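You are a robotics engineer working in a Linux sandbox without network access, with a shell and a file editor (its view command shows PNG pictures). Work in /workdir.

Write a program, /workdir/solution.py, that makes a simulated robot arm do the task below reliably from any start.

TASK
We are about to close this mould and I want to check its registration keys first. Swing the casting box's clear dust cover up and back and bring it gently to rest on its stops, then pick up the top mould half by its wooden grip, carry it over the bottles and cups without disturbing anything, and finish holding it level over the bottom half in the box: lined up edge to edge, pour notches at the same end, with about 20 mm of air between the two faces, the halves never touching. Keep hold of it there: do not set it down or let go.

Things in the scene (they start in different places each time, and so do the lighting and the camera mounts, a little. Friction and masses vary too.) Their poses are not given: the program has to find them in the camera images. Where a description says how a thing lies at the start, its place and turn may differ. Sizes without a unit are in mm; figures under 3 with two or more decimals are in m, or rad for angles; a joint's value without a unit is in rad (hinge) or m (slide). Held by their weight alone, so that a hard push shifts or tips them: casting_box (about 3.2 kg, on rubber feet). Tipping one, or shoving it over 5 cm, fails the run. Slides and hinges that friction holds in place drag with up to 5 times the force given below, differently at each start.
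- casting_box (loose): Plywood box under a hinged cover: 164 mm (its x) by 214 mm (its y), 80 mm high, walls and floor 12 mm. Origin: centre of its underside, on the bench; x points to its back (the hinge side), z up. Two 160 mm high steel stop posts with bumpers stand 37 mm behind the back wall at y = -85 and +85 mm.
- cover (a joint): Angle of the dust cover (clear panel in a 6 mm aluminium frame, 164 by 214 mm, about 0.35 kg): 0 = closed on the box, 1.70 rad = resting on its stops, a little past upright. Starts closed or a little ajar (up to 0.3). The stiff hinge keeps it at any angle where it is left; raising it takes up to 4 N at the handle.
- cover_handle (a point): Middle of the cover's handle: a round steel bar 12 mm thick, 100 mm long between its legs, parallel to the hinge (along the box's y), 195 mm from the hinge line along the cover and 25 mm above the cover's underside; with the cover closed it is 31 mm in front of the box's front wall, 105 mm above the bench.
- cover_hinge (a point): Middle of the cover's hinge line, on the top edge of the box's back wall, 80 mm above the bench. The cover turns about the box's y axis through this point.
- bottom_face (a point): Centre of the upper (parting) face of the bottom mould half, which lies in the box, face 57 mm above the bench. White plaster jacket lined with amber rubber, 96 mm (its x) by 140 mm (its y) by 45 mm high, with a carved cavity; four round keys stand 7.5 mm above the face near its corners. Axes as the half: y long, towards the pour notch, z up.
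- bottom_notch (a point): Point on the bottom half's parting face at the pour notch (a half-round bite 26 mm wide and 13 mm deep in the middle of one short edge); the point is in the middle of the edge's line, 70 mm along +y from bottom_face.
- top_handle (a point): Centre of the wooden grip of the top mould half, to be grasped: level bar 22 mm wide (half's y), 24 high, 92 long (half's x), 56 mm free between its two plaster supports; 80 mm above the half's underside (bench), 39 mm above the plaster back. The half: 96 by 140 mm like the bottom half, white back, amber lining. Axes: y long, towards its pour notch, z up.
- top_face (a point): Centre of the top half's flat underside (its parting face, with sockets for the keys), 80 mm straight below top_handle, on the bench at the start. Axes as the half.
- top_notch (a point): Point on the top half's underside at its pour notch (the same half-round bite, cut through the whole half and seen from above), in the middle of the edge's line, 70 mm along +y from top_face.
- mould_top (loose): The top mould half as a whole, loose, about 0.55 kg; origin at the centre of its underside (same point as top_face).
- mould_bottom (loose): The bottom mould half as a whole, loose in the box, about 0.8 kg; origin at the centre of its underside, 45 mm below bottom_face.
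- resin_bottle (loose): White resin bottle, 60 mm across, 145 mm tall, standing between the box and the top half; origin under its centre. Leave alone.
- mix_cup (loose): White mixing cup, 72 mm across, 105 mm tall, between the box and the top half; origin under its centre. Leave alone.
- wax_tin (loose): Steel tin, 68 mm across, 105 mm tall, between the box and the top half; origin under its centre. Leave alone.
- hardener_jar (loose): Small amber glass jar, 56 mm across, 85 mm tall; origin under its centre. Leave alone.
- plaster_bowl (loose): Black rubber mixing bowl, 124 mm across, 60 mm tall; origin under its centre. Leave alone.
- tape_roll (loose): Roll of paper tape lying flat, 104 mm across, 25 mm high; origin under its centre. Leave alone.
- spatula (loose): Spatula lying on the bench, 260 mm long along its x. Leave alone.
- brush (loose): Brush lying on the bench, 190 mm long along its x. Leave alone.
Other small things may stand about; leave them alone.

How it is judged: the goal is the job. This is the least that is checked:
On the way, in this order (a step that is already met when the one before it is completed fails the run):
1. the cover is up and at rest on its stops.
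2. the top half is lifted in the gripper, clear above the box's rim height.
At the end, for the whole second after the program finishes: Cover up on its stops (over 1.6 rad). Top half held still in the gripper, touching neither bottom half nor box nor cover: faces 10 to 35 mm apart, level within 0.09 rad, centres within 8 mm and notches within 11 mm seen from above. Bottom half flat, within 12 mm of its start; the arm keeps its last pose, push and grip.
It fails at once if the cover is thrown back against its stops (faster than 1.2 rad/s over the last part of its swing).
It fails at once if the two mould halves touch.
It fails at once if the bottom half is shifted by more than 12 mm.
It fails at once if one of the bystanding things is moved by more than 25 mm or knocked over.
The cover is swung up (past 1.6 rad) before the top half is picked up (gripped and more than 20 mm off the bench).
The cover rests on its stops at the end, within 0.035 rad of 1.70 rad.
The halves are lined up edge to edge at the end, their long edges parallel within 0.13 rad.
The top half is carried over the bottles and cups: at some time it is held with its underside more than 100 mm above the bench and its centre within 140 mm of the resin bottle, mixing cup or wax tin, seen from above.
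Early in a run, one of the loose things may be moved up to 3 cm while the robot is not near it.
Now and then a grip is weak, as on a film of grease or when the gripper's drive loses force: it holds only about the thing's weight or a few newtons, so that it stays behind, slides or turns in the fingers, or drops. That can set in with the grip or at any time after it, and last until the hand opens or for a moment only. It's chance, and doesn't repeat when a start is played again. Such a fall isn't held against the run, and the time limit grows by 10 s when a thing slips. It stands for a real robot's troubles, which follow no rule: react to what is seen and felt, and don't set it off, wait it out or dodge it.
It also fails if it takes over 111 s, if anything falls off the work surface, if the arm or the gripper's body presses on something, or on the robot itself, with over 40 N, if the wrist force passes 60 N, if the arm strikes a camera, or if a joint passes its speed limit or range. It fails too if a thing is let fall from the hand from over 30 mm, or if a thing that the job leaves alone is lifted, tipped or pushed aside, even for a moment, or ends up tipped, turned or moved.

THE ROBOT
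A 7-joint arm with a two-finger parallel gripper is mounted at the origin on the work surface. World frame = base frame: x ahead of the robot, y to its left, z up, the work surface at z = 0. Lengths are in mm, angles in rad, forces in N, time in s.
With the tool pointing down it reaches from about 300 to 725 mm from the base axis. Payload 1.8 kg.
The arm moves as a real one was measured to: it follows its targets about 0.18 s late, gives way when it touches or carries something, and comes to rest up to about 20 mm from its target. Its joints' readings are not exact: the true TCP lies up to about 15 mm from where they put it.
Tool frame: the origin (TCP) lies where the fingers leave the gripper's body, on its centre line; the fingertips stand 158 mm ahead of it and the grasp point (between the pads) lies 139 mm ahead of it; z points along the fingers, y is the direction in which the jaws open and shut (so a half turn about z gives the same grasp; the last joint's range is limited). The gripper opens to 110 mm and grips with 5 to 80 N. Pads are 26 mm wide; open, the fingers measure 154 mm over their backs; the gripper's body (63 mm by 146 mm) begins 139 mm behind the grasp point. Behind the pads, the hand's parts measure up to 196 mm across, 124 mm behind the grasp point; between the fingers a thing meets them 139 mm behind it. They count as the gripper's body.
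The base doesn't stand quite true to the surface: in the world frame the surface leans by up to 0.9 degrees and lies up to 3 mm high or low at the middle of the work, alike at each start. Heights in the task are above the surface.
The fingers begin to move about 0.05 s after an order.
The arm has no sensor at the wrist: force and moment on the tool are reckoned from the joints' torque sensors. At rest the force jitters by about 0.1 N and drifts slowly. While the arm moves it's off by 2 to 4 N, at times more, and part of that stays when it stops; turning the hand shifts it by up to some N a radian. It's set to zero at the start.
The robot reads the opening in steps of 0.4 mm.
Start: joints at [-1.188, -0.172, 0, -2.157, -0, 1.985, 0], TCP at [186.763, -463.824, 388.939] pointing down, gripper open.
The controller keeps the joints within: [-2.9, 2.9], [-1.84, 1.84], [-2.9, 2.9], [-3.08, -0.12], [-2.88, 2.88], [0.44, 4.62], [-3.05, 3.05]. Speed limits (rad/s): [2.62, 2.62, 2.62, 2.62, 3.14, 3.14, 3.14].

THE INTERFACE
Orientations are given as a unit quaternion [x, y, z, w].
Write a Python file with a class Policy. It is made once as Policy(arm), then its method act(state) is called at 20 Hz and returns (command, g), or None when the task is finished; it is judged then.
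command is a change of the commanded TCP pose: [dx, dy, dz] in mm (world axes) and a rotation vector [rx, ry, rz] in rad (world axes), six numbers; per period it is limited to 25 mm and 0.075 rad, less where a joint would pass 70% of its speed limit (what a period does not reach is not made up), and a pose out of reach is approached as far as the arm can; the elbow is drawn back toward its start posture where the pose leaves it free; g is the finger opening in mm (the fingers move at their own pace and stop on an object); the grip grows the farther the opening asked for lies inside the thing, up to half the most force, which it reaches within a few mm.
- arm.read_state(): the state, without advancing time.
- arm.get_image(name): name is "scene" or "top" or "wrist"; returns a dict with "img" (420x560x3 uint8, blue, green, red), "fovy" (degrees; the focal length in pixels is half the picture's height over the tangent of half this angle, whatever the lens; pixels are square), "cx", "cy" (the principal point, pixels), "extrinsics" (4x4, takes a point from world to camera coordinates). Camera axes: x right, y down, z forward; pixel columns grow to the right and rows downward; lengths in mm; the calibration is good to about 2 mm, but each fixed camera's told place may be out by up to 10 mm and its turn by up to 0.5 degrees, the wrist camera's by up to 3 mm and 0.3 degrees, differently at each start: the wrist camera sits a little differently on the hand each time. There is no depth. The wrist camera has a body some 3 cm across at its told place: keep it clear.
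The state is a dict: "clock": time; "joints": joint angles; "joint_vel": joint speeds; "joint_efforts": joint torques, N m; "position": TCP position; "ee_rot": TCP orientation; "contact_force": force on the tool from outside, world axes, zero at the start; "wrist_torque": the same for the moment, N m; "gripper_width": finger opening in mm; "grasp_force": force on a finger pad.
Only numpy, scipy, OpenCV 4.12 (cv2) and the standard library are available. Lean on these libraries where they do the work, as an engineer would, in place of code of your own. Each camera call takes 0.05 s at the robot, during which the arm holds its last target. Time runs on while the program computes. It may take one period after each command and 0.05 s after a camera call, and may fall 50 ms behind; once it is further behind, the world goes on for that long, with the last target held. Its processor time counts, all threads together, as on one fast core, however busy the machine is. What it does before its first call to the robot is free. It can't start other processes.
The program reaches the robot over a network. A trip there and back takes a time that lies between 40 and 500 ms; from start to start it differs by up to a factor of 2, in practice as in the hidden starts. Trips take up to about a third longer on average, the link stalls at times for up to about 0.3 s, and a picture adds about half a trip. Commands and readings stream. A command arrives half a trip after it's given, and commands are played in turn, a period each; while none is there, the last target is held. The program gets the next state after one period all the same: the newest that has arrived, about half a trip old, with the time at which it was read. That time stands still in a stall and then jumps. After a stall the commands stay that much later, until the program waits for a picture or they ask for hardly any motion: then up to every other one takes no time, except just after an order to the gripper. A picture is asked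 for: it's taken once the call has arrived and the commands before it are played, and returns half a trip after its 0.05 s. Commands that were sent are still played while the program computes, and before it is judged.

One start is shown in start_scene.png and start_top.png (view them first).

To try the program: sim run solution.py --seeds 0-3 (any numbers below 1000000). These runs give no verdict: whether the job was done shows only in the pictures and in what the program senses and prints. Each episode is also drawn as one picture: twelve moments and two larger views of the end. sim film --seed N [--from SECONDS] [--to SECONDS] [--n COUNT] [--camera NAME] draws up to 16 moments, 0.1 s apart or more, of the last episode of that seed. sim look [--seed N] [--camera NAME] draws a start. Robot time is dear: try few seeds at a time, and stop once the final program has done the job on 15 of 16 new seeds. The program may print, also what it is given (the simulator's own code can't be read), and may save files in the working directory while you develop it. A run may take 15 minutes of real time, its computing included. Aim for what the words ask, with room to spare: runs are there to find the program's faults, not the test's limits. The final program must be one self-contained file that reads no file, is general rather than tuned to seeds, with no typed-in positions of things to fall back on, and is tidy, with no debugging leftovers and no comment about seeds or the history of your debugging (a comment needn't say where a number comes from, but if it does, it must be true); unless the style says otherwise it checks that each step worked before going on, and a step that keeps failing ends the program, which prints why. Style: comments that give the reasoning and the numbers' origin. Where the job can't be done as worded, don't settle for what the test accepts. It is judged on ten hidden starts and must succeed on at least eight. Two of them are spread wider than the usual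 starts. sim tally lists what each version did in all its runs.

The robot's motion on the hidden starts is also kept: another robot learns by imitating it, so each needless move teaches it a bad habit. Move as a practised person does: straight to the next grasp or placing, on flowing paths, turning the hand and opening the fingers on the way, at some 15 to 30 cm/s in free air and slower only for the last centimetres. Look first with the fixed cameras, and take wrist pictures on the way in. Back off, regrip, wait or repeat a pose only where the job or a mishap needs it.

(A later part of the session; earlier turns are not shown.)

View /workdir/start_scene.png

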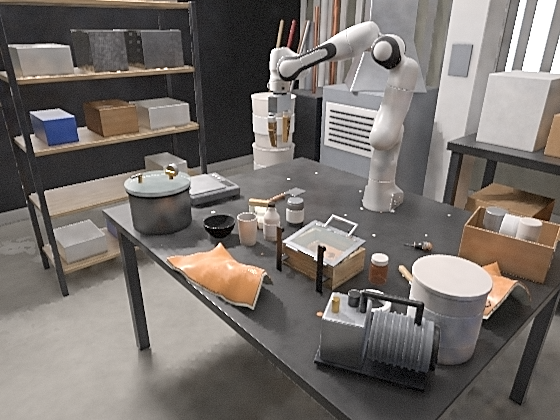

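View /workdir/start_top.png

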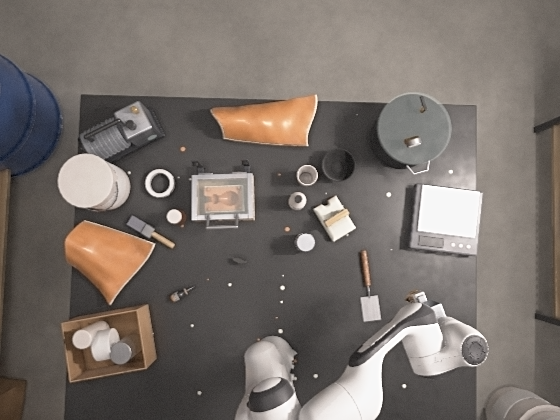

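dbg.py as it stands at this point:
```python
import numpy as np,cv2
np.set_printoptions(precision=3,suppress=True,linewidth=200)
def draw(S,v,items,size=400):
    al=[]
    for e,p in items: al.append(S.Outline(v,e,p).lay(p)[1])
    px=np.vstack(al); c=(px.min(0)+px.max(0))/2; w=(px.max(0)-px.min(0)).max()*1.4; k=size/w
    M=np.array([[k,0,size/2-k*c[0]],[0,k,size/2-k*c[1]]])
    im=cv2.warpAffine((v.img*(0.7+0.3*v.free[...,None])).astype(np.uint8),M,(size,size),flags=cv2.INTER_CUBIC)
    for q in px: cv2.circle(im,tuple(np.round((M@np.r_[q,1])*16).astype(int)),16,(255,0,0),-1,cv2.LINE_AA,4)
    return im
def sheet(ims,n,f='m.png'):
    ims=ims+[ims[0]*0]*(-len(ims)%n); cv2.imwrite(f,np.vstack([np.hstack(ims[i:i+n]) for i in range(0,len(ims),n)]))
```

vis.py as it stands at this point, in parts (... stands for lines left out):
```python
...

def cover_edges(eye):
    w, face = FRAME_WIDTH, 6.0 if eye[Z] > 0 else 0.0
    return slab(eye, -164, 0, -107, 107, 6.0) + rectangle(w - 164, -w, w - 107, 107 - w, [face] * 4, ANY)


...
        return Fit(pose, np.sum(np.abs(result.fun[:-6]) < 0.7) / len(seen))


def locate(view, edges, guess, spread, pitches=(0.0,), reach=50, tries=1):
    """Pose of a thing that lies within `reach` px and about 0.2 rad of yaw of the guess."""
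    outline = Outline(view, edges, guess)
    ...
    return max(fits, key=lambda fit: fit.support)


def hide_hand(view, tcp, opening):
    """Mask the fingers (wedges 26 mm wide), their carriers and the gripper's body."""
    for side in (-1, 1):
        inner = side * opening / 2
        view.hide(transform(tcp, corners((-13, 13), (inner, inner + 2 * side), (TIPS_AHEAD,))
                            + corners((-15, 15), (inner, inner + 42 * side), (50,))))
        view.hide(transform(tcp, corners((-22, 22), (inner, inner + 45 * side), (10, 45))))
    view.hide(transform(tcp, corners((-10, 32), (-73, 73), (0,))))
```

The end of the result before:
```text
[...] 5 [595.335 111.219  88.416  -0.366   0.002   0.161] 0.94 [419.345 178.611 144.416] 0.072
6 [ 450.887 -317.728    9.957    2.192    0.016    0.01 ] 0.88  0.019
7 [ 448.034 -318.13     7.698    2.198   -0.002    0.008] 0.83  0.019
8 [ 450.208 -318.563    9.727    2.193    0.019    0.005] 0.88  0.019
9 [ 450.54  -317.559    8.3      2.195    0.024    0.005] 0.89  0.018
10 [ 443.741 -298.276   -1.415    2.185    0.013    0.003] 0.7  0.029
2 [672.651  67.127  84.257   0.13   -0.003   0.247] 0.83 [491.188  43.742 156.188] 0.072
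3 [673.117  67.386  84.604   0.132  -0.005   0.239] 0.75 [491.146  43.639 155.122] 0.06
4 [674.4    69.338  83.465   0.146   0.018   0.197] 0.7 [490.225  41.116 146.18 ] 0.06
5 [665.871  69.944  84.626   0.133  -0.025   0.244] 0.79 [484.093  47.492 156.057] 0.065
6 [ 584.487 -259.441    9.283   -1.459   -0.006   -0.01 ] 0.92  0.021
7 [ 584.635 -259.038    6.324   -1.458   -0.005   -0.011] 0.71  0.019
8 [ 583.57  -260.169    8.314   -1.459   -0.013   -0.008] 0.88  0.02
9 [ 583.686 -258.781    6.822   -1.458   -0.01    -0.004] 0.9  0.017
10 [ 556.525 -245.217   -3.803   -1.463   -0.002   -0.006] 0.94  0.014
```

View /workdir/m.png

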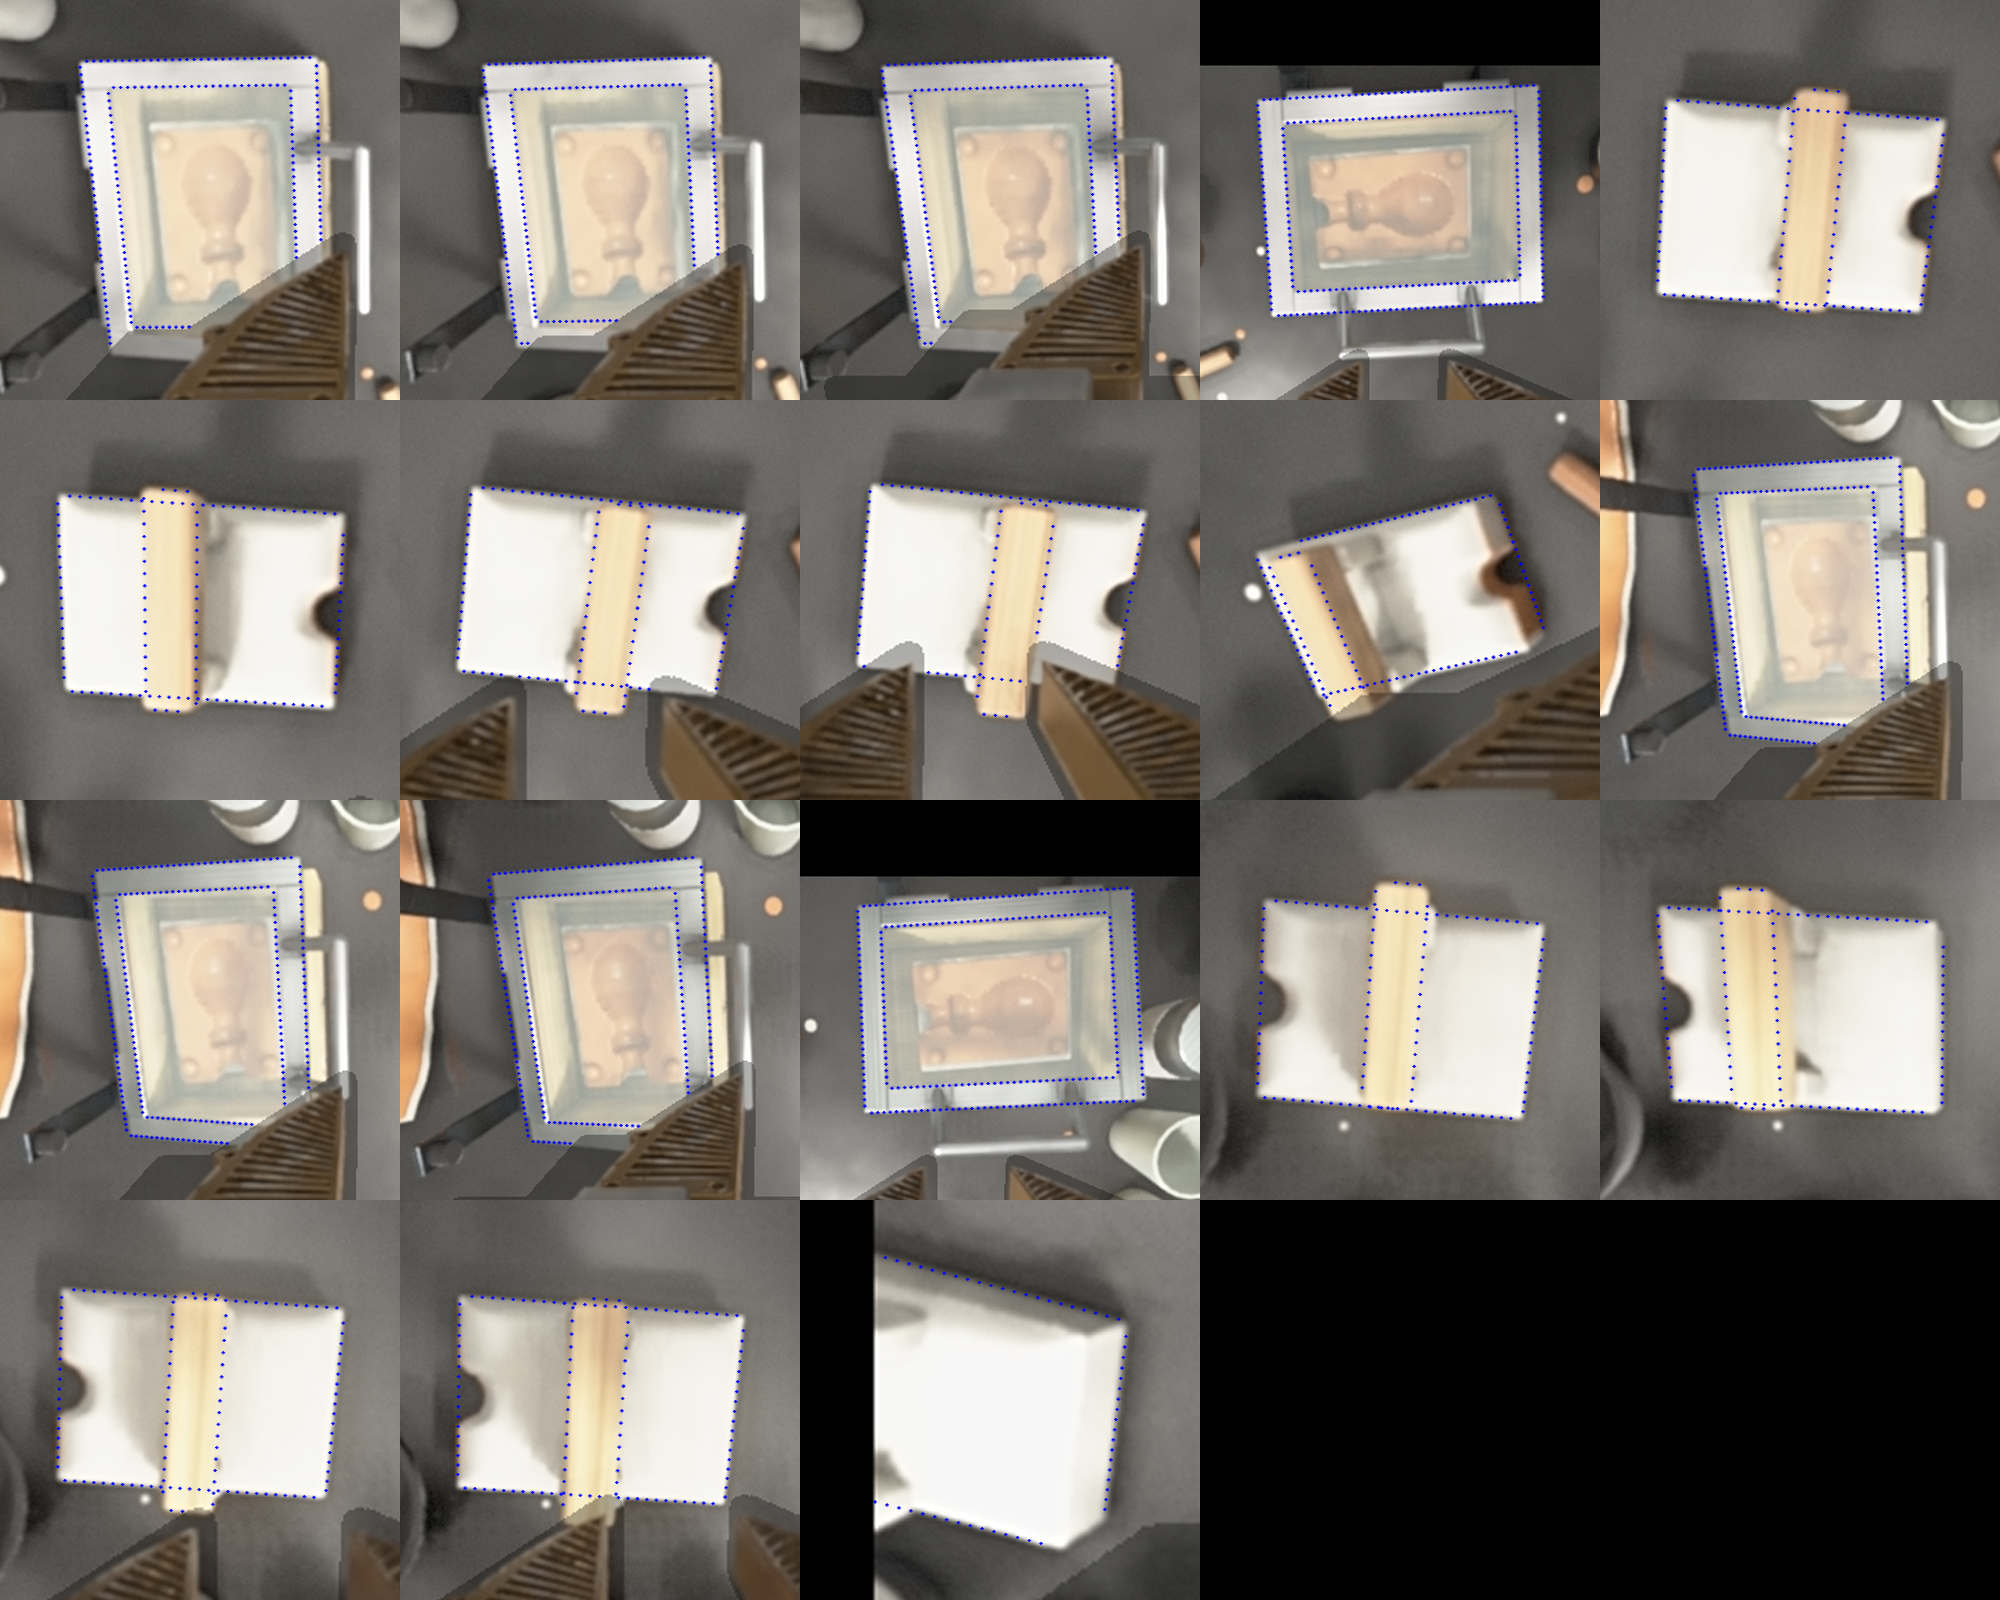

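```bash
cd /workdir; python3 - <<'E'
s=open('vis.py').read()
a=s.index('def locate('); b=s.index('def hide_hand')
s=s[:a]+'''def locate(view, edges, guess, spread, pitches=(0.0,), reach=50):
    """Pose of a thing that lies within `reach` px and about 0.2 rad of yaw of the guess."""
    fits = []
    for pitch in pitches:
        tilted = guess + [0, 0, 0, 0, 0, pitch]
        turned = [tilted + [0, 0, 0, yaw, 0, 0] for yaw in np.linspace(-0.2, 0.2, 9)]
        start = Outline(view, edges, tilted).slide(turned, reach)[0]
        fits.append(Outline(view, edges, start).snap(start, guess, np.array(spread)))
    return max(fits, key=lambda fit: fit.support)


'''+s[b:]
s=s.replace('''    return slab(eye, -164, 0, -107, 107, 6.0) + rectangle(w - 164, -w, w - 107, 107 - w, [face] * 4, ANY)''','''    return (slab(eye, -164, 0, -107, 107, 6.0)
            + rectangle(w - 164, -w, w - 107, 107 - w, [face] * 4, ANY)
            + rectangle(HANDLE[X] - 6, HANDLE[X] + 6, -56, 56, [HANDLE[Z]] * 4, LIGHT))''')
s=s.replace('inner + 42 * side), (50,)','inner + 36 * side), (50,)')
open('vis.py','w').write(s)
E
cat > ctl.py <<'E'


def notch_contrast(view, pose, height, channel):
    """How much more the +y end looks bitten than the -y end, in picture levels."""
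    def bite(end):
        hole = corners((-4, 0, 4), (62 * end, 65 * end), (height,))
        beside = corners((-26, -20, 20, 26), (62 * end, 65 * end), (height,))
        tone = [sample(view.tones, view.project(place(pose, p))[None])[0, :, channel].mean()
                for p in (beside, hole)]
        return tone[0] - tone[1]
    return bite(1) - bite(-1)


def box_pattern(x, y):
    """Expected lightness, warmth and extent of the closed box from above."""
    x, y = abs(x), abs(y)
    frame, panel, amber = (x < 82) & (y < 107), (x < 64) & (y < 89), (x < 44) & (y < 66)
    return frame - 0.4 * (panel & ~amber), amber, (x < 98) & (y < 123)


def top_pattern(x, y):
    """The same for the top half; the notch is left out and looked for afterwards."""
    x, y = abs(x), abs(y)
    body, grip = (x < 47) & (y < 69), (x < 46) & (y < 13)
    return body, 0.1 * body + 0.6 * grip, (x < 62) & (y < 84)


def search_bench(view, pattern, height, yaws, count=1):
    """Best matches of a pattern on a plan of all the bench within reach, 4 mm to the cell."""
    xs, ys = np.arange(100, 900, 4.0), np.arange(-640, 640, 4.0)
    plan = sample(view.tones, view.project(np.stack(np.meshgrid(xs, ys, height, indexing="ij"), -1)[:, :, 0]))
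    # Both cues are relative (to the dark bench, to the pixel's own grey), so lighting drops out.
    grey = plan[..., LIGHT]
    light = np.clip(grey / np.median(grey) - 1, -0.1, 0.8) / 0.8
    warm = np.clip(5 * plan[..., WARM] / (grey + 10) - 0.3, 0, 1)
    cues = np.dstack([light, warm]).astype(np.float32)
    energy = np.sum(cues ** 2, axis=2)
    n = 40
    x, y = np.mgrid[-n:n + 1, -n:n + 1] * 4.0
    cost = []
    for yaw in yaws:
        *wanted, extent = pattern(x * np.cos(yaw) + y * np.sin(yaw), y * np.cos(yaw) - x * np.sin(yaw))
        wanted, extent = np.dstack(wanted).astype(np.float32), extent.astype(np.float32)
        cost.append((cv2.matchTemplate(energy, extent, cv2.TM_CCORR) + np.sum(wanted ** 2)
                     - 2 * cv2.matchTemplate(cues, wanted, cv2.TM_CCORR)) / extent.sum())
    cost, matches = np.array(cost), []
    for _ in range(count):
        k, i, j = np.unravel_index(cost.argmin(), cost.shape)
        matches.append(level((xs[i + n], ys[j + n], 0.0), yaws[k]))
        cost[:, max(i - 12, 0):i + 13, max(j - 12, 0):j + 13] = np.inf
    return matches


def find_top_half(view):
    """The top half in the overhead picture: of the likely places, the one its outline fits best."""
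    places = search_bench(view, top_pattern, 40.0, np.linspace(0, np.pi, 16, endpoint=False), 3)
    fits = [locate(view, top_edges, p, (20, 20, 2, 0.3, 0.005, 0.005), reach=4) for p in places]
    pose, support = max(fits, key=lambda fit: fit.support)
    if notch_contrast(view, pose, TOP_SIDE_HEIGHT, LIGHT) < 0:
        pose[YAW] += np.pi
    return Fit(pose, support)


# -------------------------------------------------------------------- motion

HAND = matrix([0, 0, GRASP_AHEAD, 0, np.pi, 0])  # in the TCP's frame; z up when the tool points down
LEVER = np.array([1, 1, 1, 215, 215, 215])       # mm per rad, to weigh turning against travel
FREE_SPEED = 300.0


class Failure(Exception):
    """A step cannot be made to work."""


class Slip(Exception):
    """The fingers have lost their hold."""


def curve(*poses):
    """Smooth path from the first pose to the last, cutting the corners at those between."""
    degree = min(3, len(poses) - 1)
    knots = np.r_[[0] * degree, np.linspace(0, 1, len(poses) - degree + 1), [1] * degree]
    return BSpline(knots, np.array(poses), degree)(np.linspace(0, 1, 200))


def raised(pose, by):
    return pose + [0, 0, by, 0, 0, 0]


def at_height(pose, z):
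    return raised(pose, z - pose[Z])


class Hand:
    def __init__(self, state):
        self.state = state
        self.sent = self.tcp()
        self.frame = HAND
        self.target = pose_of(self.sent @ HAND, state["joints"][0] - state["joints"][6])
        self.trim = np.zeros(6)
        self.trimming = True
        self.holding = False
        self.opening = state["gripper_width"]
        self.recent = deque([self.target] * 14, maxlen=14)
        self.fresh = True

    def tcp(self):
        T = np.eye(4)
        T[:3, :3] = Rotation.from_quat(self.state["ee_rot"]).as_matrix()
        T[:3, 3] = self.state["position"]
        return T

    def pose(self):
        return pose_of(self.tcp() @ self.frame, self.target[YAW])

    def sense(self, state):
        self.fresh = state["clock"] > self.state["clock"]
        self.state = state
        if self.fresh and self.trimming:
            past = np.array(self.recent)[:8]
            errors = past - self.pose()
            error = errors[np.argmin(np.linalg.norm(errors * LEVER, axis=1))]
            speed = np.linalg.norm((past[-1] - past[0]) * LEVER) / (7 * PERIOD)
            self.trim += 0.06 / (1 + (speed / 100) ** 2) * error
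            limit = np.array([30, 30, 30, 0.08, 0.08, 0.08])
            self.trim = np.clip(self.trim, -limit, limit)

    def command(self):
        self.recent.append(self.target)
        wanted = matrix(self.target + self.trim) @ np.linalg.inv(self.frame)
        shift = wanted[:3, 3] - self.sent[:3, 3]
        turn = Rotation.from_matrix(wanted[:3, :3] @ self.sent[:3, :3].T).as_rotvec()
        step = np.r_[shift, turn] / max(1.0, np.linalg.norm(shift) / 25, np.linalg.norm(turn) / 0.075)
        self.sent[:3, 3] += step[:3]
        self.sent[:3, :3] = Rotation.from_rotvec(step[3:]).as_matrix() @ self.sent[:3, :3]
        return step, self.opening

    def steer_by(self, frame):
        change = np.linalg.inv(self.frame) @ frame

        def convert(pose):
            return pose_of(matrix(pose) @ change, pose[YAW])
        self.trim = convert(self.target + self.trim) - convert(self.target)
        self.target = convert(self.target)
        self.recent.extend([convert(p) for p in self.recent])
        self.frame = frame

    def tick(self):
        yield
        if self.holding and self.state["gripper_width"] < 6:
            raise Slip

    def wait(self, seconds):
        for _ in range(round(seconds / PERIOD)):
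            yield from self.tick()

    def follow(self, path, speed=FREE_SPEED, brake=600.0, end_speed=15.0):
        along = np.r_[0, np.cumsum(np.maximum(np.linalg.norm(np.diff(path[:, :3], axis=0), axis=1),
                                              np.linalg.norm(np.diff(path * LEVER, axis=0)[:, 3:], axis=1)))]
        done = v = 0.0
        while done < along[-1]:
            v = min(speed, v + 800 * PERIOD, np.sqrt(end_speed ** 2 + 2 * brake * max(along[-1] - done - v * PERIOD, 0)))
            done += v * PERIOD
            self.target = np.array([np.interp(done, along, column) for column in path.T])
            yield from self.tick()

    def move(self, *poses, **pace):
        yield from self.follow(curve(self.target, *poses), **pace)

    def arrive(self, within, patience=2.5):
        for _ in range(round(patience / PERIOD)):
            if np.linalg.norm((self.pose() - self.target)[:3]) < within:
                return True
            yield from self.tick()
        return False

    def grip(self, thickness):
        self.trimming = False
        self.opening = 0.0
        for _ in range(30):
            yield
            width = self.state["gripper_width"]
            if abs(width - thickness) < 5 and self.state["grasp_force"] > 15:
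                break
        self.holding = abs(width - thickness) < 5
        return self.holding

    def release(self, opening):
        self.holding = False
        self.opening = opening
        yield from self.wait(0.2)


# ---------------------------------------------------------------------- task

def at_handle(cover, angle):
    point = place(np.r_[cover[:PITCH], angle], HANDLE)
    return np.r_[point, cover[YAW] + np.pi / 2, -0.1 - 0.25 * angle, 0.0]


def backed_off(pose, by):
    return np.r_[place(pose, (0, 0, by)), pose[3:]]


class Policy:
    def __init__(self, arm):
        self.arm = arm
        self.hand = None
        self.script = self.job()

    def act(self, state):
        if self.hand is None:
            self.hand = Hand(state)
        self.hand.sense(state)
        try:
            next(self.script)
        except StopIteration:
            return None
        except Failure as why:
            print("Stopped:", why)
            return None
        return self.hand.command()

    def look(self, camera):
        view = View(self.arm.get_image(camera))
        self.hand.recent.extend([self.hand.target] * 6)
        if camera == "wrist":
            view.tcp = view.to_world @ self.tcp_in_camera
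            hide_hand(view, view.tcp, max(self.hand.opening, self.hand.state["gripper_width"]))
        return view

    def job(self):
        self.tcp_in_camera = self.arm.get_image("wrist")["extrinsics"] @ self.hand.tcp()
        view = self.look("top")
        box, = search_bench(view, box_pattern, 70.0, np.arange(-1.2, 1.21, 0.12))
        top = find_top_half(view).pose
        hand = self.hand
        hand.opening = 44
        vantage = level(place(box, (-70, -90, 250)), box[YAW] + np.pi / 2)
        yield from hand.move(vantage)
        view = self.look("wrist")
        cover = locate(view, cover_edges, level(place(box, HINGE), box[YAW]), (50, 50, 8, .3, .015, .5), np.linspace(0, .3, 5)).pose
        box = level(place(level(cover[:3], cover[YAW]), -HINGE), cover[YAW])
        bottom = locate(view, bottom_edges, raised(box, 57), (20, 20, 3, .3, .01, .01), reach=20).pose
        print('notch', notch_contrast(view, bottom, 0, WARM))
        grasp = backed_off(at_handle(cover, cover[PITCH]), 0)
        yield from hand.move(backed_off(grasp, 110), backed_off(grasp, 60), grasp, brake=300)
        yield from hand.arrive(5)
        print('grip', (yield from hand.grip(12)))
        self.mark('swing')
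        yield from hand.follow(np.array([at_handle(cover, a) for a in np.linspace(cover[PITCH], 1.62, 100)]), speed=170, brake=250, end_speed=25)
        for a in np.arange(1.62, 1.77, 0.005):
            hand.target = at_handle(cover, a)
            yield from hand.tick()
        yield from hand.wait(0.5)
        self.look("scene"); self.look("wrist")
        yield from hand.release(44)
        self.mark('released')
        hand.target = at_handle(cover, 1.7)
        yield from hand.wait(0.5)
        self.look("scene")
        view = self.look("wrist")
        locate(view, cover_edges, np.r_[cover[:PITCH], 1.7], (5, 5, 5, .03, .02, .2), reach=20)
        bottom = locate(view, bottom_edges, bottom, (20, 20, 5, .3, .015, .015), reach=20).pose
        hand.trimming = True
        bearing = np.arctan2(top[Y], top[X])
        top[YAW] = bearing + wrap(top[YAW] - bearing)
        hover = at_height(top, 200)
        clear = backed_off(hand.target, 70)
        hand.opening = 56
        yield from hand.move(clear, at_height(0.6 * clear + 0.4 * hover, clear[Z]), hover)
        view = self.look("wrist")
        top = locate(view, top_edges, top, (50, 50, 8, .3, .015, .015)).pose
        print('notch', notch_contrast(view, top, TOP_SIDE_HEIGHT, LIGHT))
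        grasp = level(place(top, (0, 0, GRIP_HEIGHT - 3)), top[YAW])
        self.mark('descend')
        yield from hand.move(raised(grasp, 90), raised(grasp, 50), grasp, brake=300)
        yield from hand.arrive(4)
        print('grip', (yield from hand.grip(22)))
        self.mark('lift')
        hand.steer_by(np.linalg.inv(hand.tcp()) @ matrix(top))
        vantage = level(place(bottom, (-95, -20, 130)), bottom[YAW])
        start = hand.target
        hand.trimming = True
        yield from hand.move(raised(start, 170), raised(start, 195), raised(start, 200), level(place(bottom, (-90, -200, 140)), 0.7*bottom[YAW]+0.3*start[YAW]), vantage)
        for k in range(3):
            self.mark('look')
            view = self.look("wrist")
            held = locate(view, top_edges, pose_of(view.tcp @ hand.frame, hand.target[YAW]), (5, 3, 5, .03, .015, .05), reach=16).pose
            hand.steer_by(np.linalg.inv(view.tcp) @ matrix(held))
            print('in hand', pose_of(np.linalg.inv(HAND) @ hand.frame, 0))
            view.hide(place(held, corners((-48, 48), (-70, 70), (0, 35))))
            view.hide(place(held, corners((-46, 46), (-15, 15), (35, 92))))
            if k < 2:
                bottom = locate(view, bottom_edges, bottom, (20, 20, 6, .3, .015, .015), reach=20).pose
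            if k == 0:
                yield from hand.move(level(place(bottom, (-60, 0, 65)), bottom[YAW]))
            if k == 1:
                goal = level(bottom[:3] + (0, 0, 22), bottom[YAW])
                yield from hand.move(raised(goal, 45), raised(goal, 35), goal, brake=150)
                yield from hand.wait(2.5)
        self.look("scene"); self.look("top")
E
cat > rec.py <<'E'

# ---- development recorder (not part of the solution)
import pickle as _pk, hashlib as _hl, os as _os
np.set_printoptions(precision=3,suppress=True,linewidth=200)
_R={'log':[],'shots':[],'fits':[],'marks':[]}
_locate=locate
def locate(view,edges,guess,spread,*a,**k):
    f=_locate(view,edges,guess,spread,*a,**k)
    _R['fits'].append((len(_R['shots'])-1,edges.__name__,guess.copy(),f.pose.copy(),f.support,view.free.copy(),spread,a,k))
    if _R['shots'][-1][0]!='top': print(' t=%.1f'%_R['log'][-1][0]['clock'],_R['shots'][-1][0],edges.__name__,f.pose,round(f.support,2))
    return f
class _Arm:
    def __init__(s,a): s.a=a
    def read_state(s): return s.a.read_state()
    def get_image(s,n):
        d=s.a.get_image(n); _R['shots'].append((n,d,len(_R['log']))); return d
_P=Policy
class Policy(_P):
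    def __init__(s,arm): super().__init__(_Arm(arm))
    def mark(s,m): _R['marks'].append((m,len(_R['log'])))
    def act(s,st):
        try: r=super().act(st)
        except Exception:
            import traceback; print(traceback.format_exc()); r=None
        h=s.hand; _R['log'].append((st,h.target.copy(),h.trim.copy(),h.pose(),h.opening,h.frame))
        if r is None:
            n=_hl.md5([d for k,d,_ in _R['shots'] if k=='top'][0]['extrinsics'].tobytes()).hexdigest()[:6]
            print('rec',n,'end err',h.pose()-h.target); _pk.dump(_R,open(f'data/{_TAG}_{n}.pkl','wb'))
        return r
E
(cat vis.py ctl.py rec.py; echo "_TAG='a'") > dev.py; sim run dev.py --seeds 0-1
```

```text
seed 0: ran (27.78 s, 0.28 s of it while the program computed)
  peaks (forces smoothed over 0.04 s; joint_speed as a share of its limit): {'wrist_N': 15.54, 'joint_speed': 0.61}
  printed:
     t=3.3 wrist cover_edges [594.581 105.547  85.991  -0.367  -0.009   0.174] 0.77
     t=3.3 wrist bottom_edges [524.457 137.793  56.064  -0.341  -0.001   0.01 ] 0.83
    notch 46.117836
    grip True
     t=11.4 wrist cover_edges [599.718 108.526  94.852  -0.35    0.008   1.649] 0.84
     t=11.4 wrist bottom_edges [521.919 139.718  50.343  -0.341  -0.013   0.008] 0.86
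     t=14.2 wrist top_edges [ 452.632 -322.292    6.469    2.198    0.012    0.016] 0.9
    notch 132.57693
    grip True
     t=19.9 wrist top_edges [419.386 143.049 174.822  -0.286  -0.032   0.041] 0.89
    in hand [  1.329   0.43  -79.097   0.003   0.005   0.03 ]
     t=19.9 wrist bottom_edges [523.63  140.985  50.674  -0.347  -0.012   0.014] 0.87
     t=21.1 wrist top_edges [463.342 158.842 118.44   -0.327  -0.001   0.031] 0.85
    in hand [  1.294   0.44  -80.118   0.007   0.014   0.036]
     t=21.1 wrist bottom_edges [521.558 143.846  58.276  -0.344  -0.012   0.013] 0.89
     t=25.1 wrist top_edges [522.694 144.189  78.56   -0.35   -0.005   0.015] 0.89
    in hand [  0.446   0.541 -78.971   0.003   0.011   0.05 ]
    rec 3fe0e1 end err [ 1.984  0.047 -2.746 -0.001 -0.002  0.   ]
seed 1: ran (29.47 s, 0.25 s of it while the program computed)
  peaks (forces smoothed over 0.04 s; joint_speed as a share of its limit): {'wrist_N': 11.64, 'joint_speed': 0.54}
  printed:
     t=3.3 wrist cover_edges [667.115  63.043  81.409   0.131  -0.021   0.247] 0.7
     t=3.3 wrist bottom_edges [586.814  49.171  54.285   0.167  -0.002   0.006] 0.91
    notch 32.25403
    grip True
     t=11.5 wrist cover_edges [648.035  49.297  92.488   0.135  -0.014   1.688] 0.49
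     t=11.5 wrist bottom_edges [586.526  49.773  47.157   0.17   -0.006   0.004] 0.83
     t=15.2 wrist top_edges [ 583.095 -260.742    8.178   -1.458   -0.015   -0.005] 0.87
    notch 142.28374
    grip True
     t=21.6 wrist top_edges [497.635  10.025 163.465   0.156   0.02    0.059] 0.84
    in hand [  0.263   1.629 -81.048   0.002  -0.011   0.012]
     t=21.6 wrist bottom_edges [585.838  53.782  46.666   0.167  -0.003   0.005] 0.84
     t=22.8 wrist top_edges [521.851  43.624 109.48    0.198   0.021   0.006] 0.74
    in hand [  0.143   1.85  -80.717   0.007  -0.007   0.012]
     t=22.8 wrist bottom_edges [584.08   55.909  56.438   0.172  -0.003   0.004] 0.9
     t=26.8 wrist top_edges [587.31   55.202  78.339   0.167  -0.005  -0.023] 0.91
    in hand [  2.297   2.008 -80.713   0.002  -0.008  -0.01 ]
    rec 3e8f50 end err [ 1.118 -0.899 -0.089 -0.001 -0.004 -0.001]
seed 0 drawn, picture: /workdir/pics/film_8_0.png
seed 1 drawn, picture: /workdir/pics/film_8_1.png
2 run
```

View /workdir/pics/film_8_0.png

```bash
cd /workdir; cat > t3.py <<'E'
import vis as S; from vis import *; from dbg import *
import pickle,sys
ims=[]
for h in ('3fe0e1','3e8f50'):
    R=pickle.load(open(f'data/a_{h}.pkl','rb'))
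    for i,e,g,p,sup,free,*_ in R['fits']:
        if R['shots'][i][0]=='top': continue
        v=View(R['shots'][i][1]); v.free=free; ims.append(draw(S,v,[(getattr(S,e),p)]))
    cov=[f[3] for f in R['fits'] if f[1]=='cover_edges'][0]; m=dict(R['marks'])
    T=np.linalg.inv(matrix(np.r_[cov[:5],0]))
    def pol(p):
        q=transform(T,p[:3]); return np.array([np.arctan2(q[2],-q[0])-np.arctan2(25,195),np.hypot(q[0],q[2]),q[1]])
    for i in range(m['swing']-15,m['released']+12,3):
        st,tg,tr,po,g,_=R['log'][i]; a=pol(po)[0]+.1275; F=T[:3,:3]@st['contact_force']
        print(i,'%.2f %.3f'%(st['clock'],pol(tg)[0]),pol(po),np.round([F@(np.sin(a),0,np.cos(a)),F@(-np.cos(a),0,np.sin(a)),F[1]],1),(po-tg)[3:],round(st['gripper_width'],1),round(st['grasp_force'],1))
sheet(ims,5)
E
python3 t3.py
```

View /workdir/m.png

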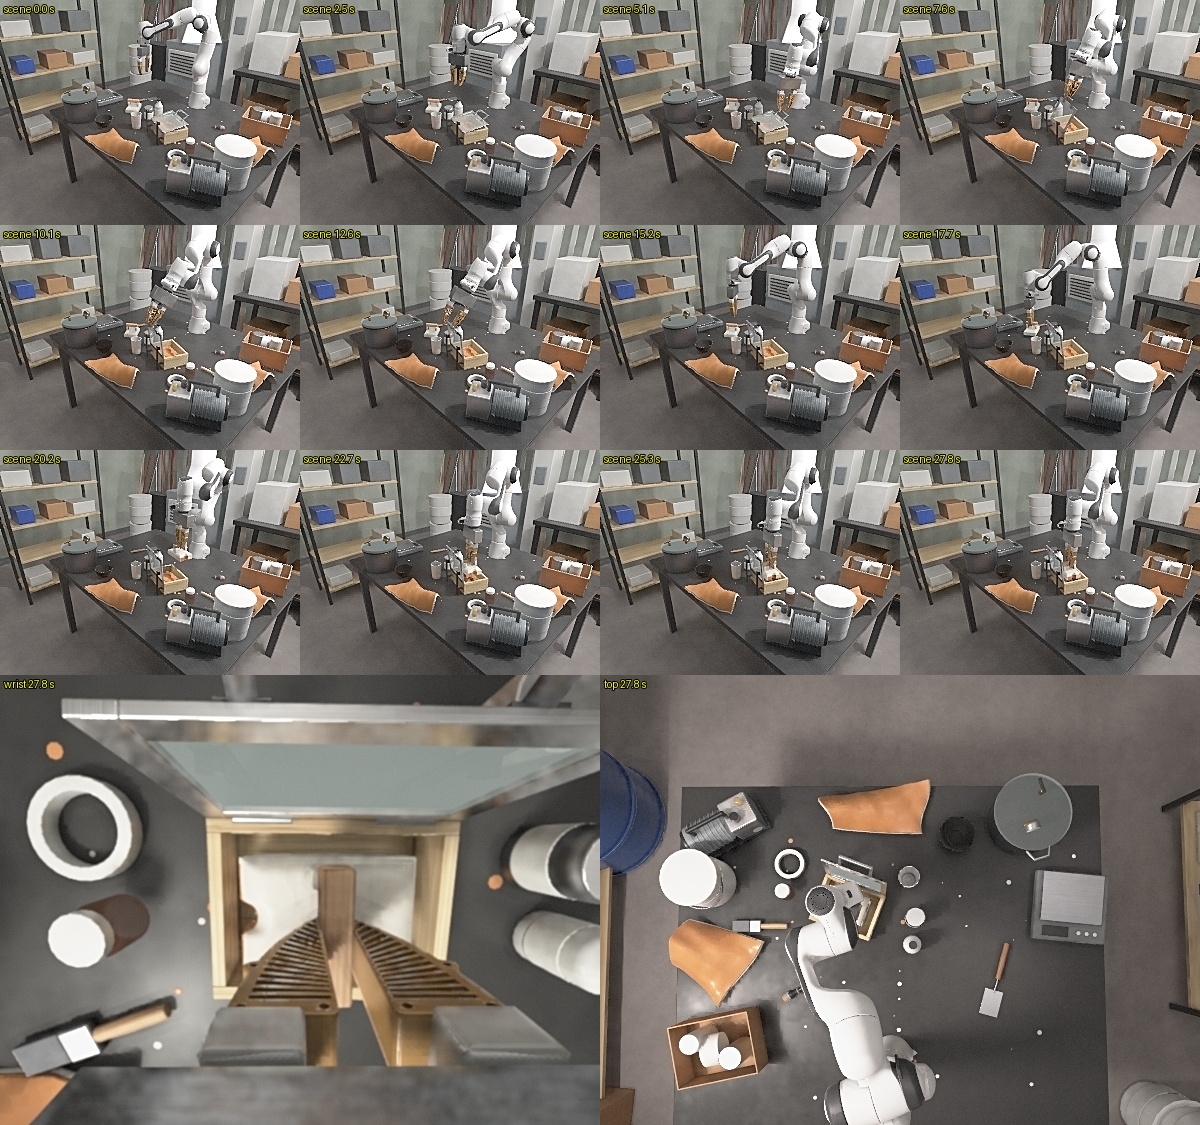

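```text
77 5.14 0.174 [  0.271 208.142  -1.489] [ -3.6   2.1 -15.4] [0.018 0.004 0.003] 43.8 0.0
80 5.31 0.174 [  0.214 200.583  -2.207] [ -3.2   1.3 -13.7] [0.016 0.007 0.004] 43.8 0.0
83 5.41 0.174 [  0.192 198.426  -2.033] [ -2.3   2.7 -13.9] [0.016 0.009 0.005] 43.8 0.0
86 5.60 0.174 [  0.179 197.278  -1.504] [ -2.5   2.7 -14.6] [0.014 0.01  0.005] 43.8 0.0
89 5.74 0.174 [  0.182 197.411  -1.164] [ -2.1   2.1 -14.8] [0.013 0.009 0.005] 43.8 0.0
92 5.88 0.184 [  0.177 199.332  -0.926] [ -1.   -2.2 -16.5] [0.011 0.014 0.006] 8.3 40.6
95 6.04 0.276 [  0.178 199.113  -1.008] [ -3.2   2.2 -14.6] [0.009 0.034 0.006] 8.3 39.9
98 6.19 0.405 [  0.177 199.108  -1.009] [ -3.4   2.1 -14.3] [0.008 0.068 0.005] 8.3 39.9
101 6.35 0.535 [  0.179 199.068  -0.972] [ -8.2   0.2 -12.7] [0.009 0.099 0.006] 8.3 39.9
104 6.50 0.665 [  0.184 198.81   -0.673] [ -9.5   5.8 -15.4] [0.011 0.126 0.008] 8.3 39.9
107 6.65 0.794 [  0.227 198.842  -0.674] [-11.5   8.1 -14.5] [0.013 0.145 0.013] 8.3 40.1
110 6.78 0.924 [  0.316 199.108  -0.867] [-12.2  10.6 -16.6] [0.015 0.159 0.017] 8.3 40.3
113 6.95 1.054 [  0.459 199.821  -1.194] [-11.7  11.2 -17.5] [0.015 0.158 0.018] 8.7 40.1
116 7.07 1.184 [  0.565 200.435  -1.386] [-12.8  12.  -16.8] [0.015 0.163 0.016] 8.7 40.0
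119 7.23 1.313 [  0.719 201.465  -1.636] [-12.4  11.9 -16.6] [0.015 0.153 0.013] 8.7 40.0
122 7.40 1.428 [  0.879 203.012  -2.277] [-11.2   6.5 -15.1] [0.013 0.136 0.01 ] 8.7 40.0
125 7.56 1.516 [  1.031 202.642  -2.477] [-11.4   7.1 -13.6] [0.012 0.115 0.01 ] 8.7 40.0
128 7.68 1.576 [  1.155 201.722  -2.574] [-11.    5.1 -14.3] [0.011 0.095 0.008] 8.7 40.0
131 7.84 1.611 [  1.299 200.52   -2.59 ] [ -9.4   4.1 -14.6] [0.011 0.065 0.006] 8.3 40.2
134 8.00 1.620 [  1.414 199.528  -2.533] [ -9.7   3.2 -15. ] [0.01  0.039 0.006] 8.3 40.3
137 8.14 1.635 [  1.486 198.909  -2.467] [ -9.2   2.5 -14.4] [0.01  0.026 0.006] 8.3 40.2
140 8.30 1.650 [  1.535 198.497  -2.414] [ -9.5   2.9 -16. ] [0.009 0.019 0.007] 8.3 40.1
143 8.44 1.665 [  1.553 198.409  -2.424] [ -9.8   2.3 -16.1] [0.009 0.02  0.008] 8.3 40.1
146 8.54 1.680 [  1.559 198.36   -2.43 ] [ -9.2   1.6 -15. ] [0.009 0.021 0.008] 8.3 40.0
149 8.74 1.695 [  1.575 198.273  -2.417] [ -9.1   1.  -14.9] [0.009 0.02  0.008] 8.3 40.0
152 8.89 1.710 [  1.591 198.134  -2.407] [ -9.3   0.7 -14.2] [0.009 0.019 0.007] 8.3 40.0
155 9.04 1.725 [  1.609 197.981  -2.399] [ -9.4   0.2 -16.2] [0.009 0.019 0.007] 8.3 40.0
158 9.20 1.740 [  1.626 197.852  -2.38 ] [ -8.8   0.9 -15.6] [0.009 0.018 0.006] 8.3 40.0
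161 9.33 1.755 [  1.641 197.75   -2.368] [ -8.7   1.1 -14.4] [0.009 0.018 0.006] 8.3 40.0
164 9.45 1.765 [  1.654 197.632  -2.354] [ -8.9  -0.2 -14.8] [0.009 0.017 0.006] 8.3 40.0
167 9.62 1.765 [  1.673 197.49   -2.333] [ -8.1  -0.5 -14.8] [0.009 0.012 0.006] 8.3 40.0
170 9.81 1.765 [  1.692 197.338  -2.299] [ -7.4   0.3 -16.1] [0.009 0.008 0.005] 8.3 40.0
173 9.95 1.765 [  1.699 197.265  -2.109] [-12.3   2.2 -18.2] [0.009 0.006 0.005] 8.3 40.0
176 10.78 1.765 [  1.699 197.301  -2.102] [-12.3   1.5 -18.3] [0.008 0.006 0.005] 8.3 40.0
179 10.97 1.700 [  1.699 197.298  -2.101] [-12.3   1.5 -18.2] [ 0.008 -0.01   0.005] 8.3 40.0
182 11.12 1.700 [  1.72  195.881  -2.952] [ -2.5  -4.  -16.1] [ 0.011 -0.013  0.006] 39.3 0.0
185 11.27 1.700 [  1.742 192.263  -4.416] [ -2.   -4.9 -15.7] [ 0.01  -0.01   0.008] 43.8 0.0
188 11.40 1.693 [  1.736 192.238  -1.945] [ -2.6  -4.4 -14.8] [ 0.014 -0.011  0.008] 43.8 0.0
81 5.33 0.247 [  0.269 205.047  -2.186] [-0.6  3.8 11.8] [ 0.021  0.019 -0.001] 43.8 0.0
84 5.48 0.247 [  0.251 202.212  -1.076] [-0.5  4.6  9.9] [ 0.018  0.019 -0.005] 43.8 0.0
87 5.62 0.247 [  0.251 201.481  -0.387] [-0.7  5.3 10.1] [ 0.015  0.018 -0.008] 43.8 0.0
90 5.75 0.247 [  0.254 200.906   0.33 ] [-0.4  5.2  9.8] [ 0.012  0.015 -0.01 ] 43.8 0.0
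93 5.92 0.247 [  0.26  200.066   0.834] [-1.1  5.6 10.5] [ 0.008  0.011 -0.01 ] 43.8 0.0
96 6.07 0.257 [  0.272 197.094   0.865] [ 5.7  9.  10. ] [ 0.005  0.002 -0.008] 9.1 20.9
99 6.23 0.348 [  0.271 197.229   0.889] [-1.   4.2 11. ] [ 0.004  0.025 -0.007] 8.7 40.0
102 6.39 0.478 [  0.271 197.283   0.897] [-1.8  2.7 11.1] [ 0.004  0.058 -0.008] 8.7 40.0
105 6.53 0.608 [  0.271 197.257   0.904] [-3.9  1.1 10.9] [ 0.004  0.09  -0.008] 8.7 40.0
108 6.67 0.737 [  0.273 197.104   0.898] [-8.3  0.3 11. ] [ 0.004  0.121 -0.008] 8.7 40.0
111 6.82 0.867 [  0.296 196.754   0.759] [-9.8  6.6 11.6] [ 0.004  0.146 -0.008] 8.3 40.0
114 6.98 0.997 [  0.389 196.875   0.33 ] [-9.   8.9 10. ] [ 0.004  0.158 -0.006] 8.3 40.0
117 7.13 1.127 [  0.516 197.507  -0.249] [-10.7  12.3   9.7] [ 0.004  0.162 -0.003] 8.3 40.0
120 7.22 1.256 [  0.602 198.107  -0.601] [-10.5  11.3   8.9] [ 0.004  0.172 -0.002] 8.3 40.0
123 7.43 1.381 [  0.789 199.715  -1.245] [-13.2   6.5  10.3] [0.003 0.155 0.001] 8.3 40.0
126 7.57 1.481 [  0.898 200.426  -1.588] [-11.8   7.7  10.1] [0.003 0.154 0.002] 8.3 40.0
129 7.73 1.553 [  1.053 201.51   -1.884] [-11.1   8.2   9.8] [0.003 0.129 0.003] 8.3 40.0
132 7.88 1.599 [  1.185 200.885  -1.938] [-11.2   5.6   9.5] [0.003 0.101 0.003] 8.3 40.0
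135 8.02 1.620 [  1.308 200.141  -1.882] [-10.8   5.8   9.4] [0.002 0.072 0.003] 8.3 40.0
138 8.18 1.630 [  1.416 199.502  -1.769] [-10.5   5.8   9.7] [0.002 0.046 0.002] 8.3 40.0
141 8.32 1.645 [  1.487 199.106  -1.652] [-11.3   4.5   9. ] [0.003 0.032 0.002] 8.3 40.0
144 8.47 1.660 [  1.527 198.937  -1.577] [-12.1   3.6  10.2] [0.003 0.027 0.001] 8.7 40.0
147 8.63 1.675 [  1.543 198.897  -1.559] [-12.8   3.8  10.5] [0.003 0.028 0.001] 8.7 40.0
150 8.77 1.690 [  1.552 198.831  -1.533] [-12.1   3.1  10.7] [0.003 0.029 0.001] 8.7 40.0
153 8.93 1.705 [  1.566 198.807  -1.49 ] [-12.4   2.3  10.1] [0.003 0.028 0.001] 8.7 40.0
156 9.08 1.720 [  1.582 198.716  -1.444] [-11.3   2.7   9.1] [0.003 0.028 0.001] 8.7 40.0
159 9.23 1.735 [  1.598 198.652  -1.401] [-11.5   3.2   9.6] [0.003 0.027 0.001] 8.7 40.0
162 9.37 1.750 [  1.612 198.569  -1.355] [-11.9   2.6  10.3] [0.003 0.027 0.001] 8.7 40.0
165 9.53 1.765 [  1.63  198.526  -1.307] [-11.8   2.5  10.2] [0.003 0.026 0.001] 8.7 40.0
168 9.68 1.765 [  1.646 198.466  -1.258] [-10.9   3.1  10.2] [0.003 0.022 0.001] 8.7 40.0
171 9.78 1.765 [  1.655 198.452  -1.224] [-12.6   2.5  10.5] [0.003 0.019 0.001] 8.7 40.0
174 9.97 1.765 [  1.676 198.371  -1.157] [-12.9   0.5   9.6] [0.003 0.013 0.001] 8.7 40.0
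177 10.95 1.765 [  1.688 198.338  -1.127] [-11.3   1.6   9.2] [0.003 0.011 0.001] 8.7 40.0
180 11.11 1.700 [  1.688 198.329  -1.128] [-11.2   1.5   9.2] [ 0.003 -0.005  0.001] 8.7 40.0
183 11.24 1.700 [  1.696 197.817  -0.906] [-6.  -2.4  8.7] [ 0.004 -0.008  0.001] 28.4 0.0
186 11.39 1.700 [  1.719 194.096   0.209] [-3.7 -1.6  9.9] [ 0.004 -0.01   0.   ] 43.5 0.0
189 11.54 1.700 [  1.727 192.264   0.551] [-3.9 -1.6  9.4] [ 0.004 -0.009  0.   ] 43.8 0.0
```

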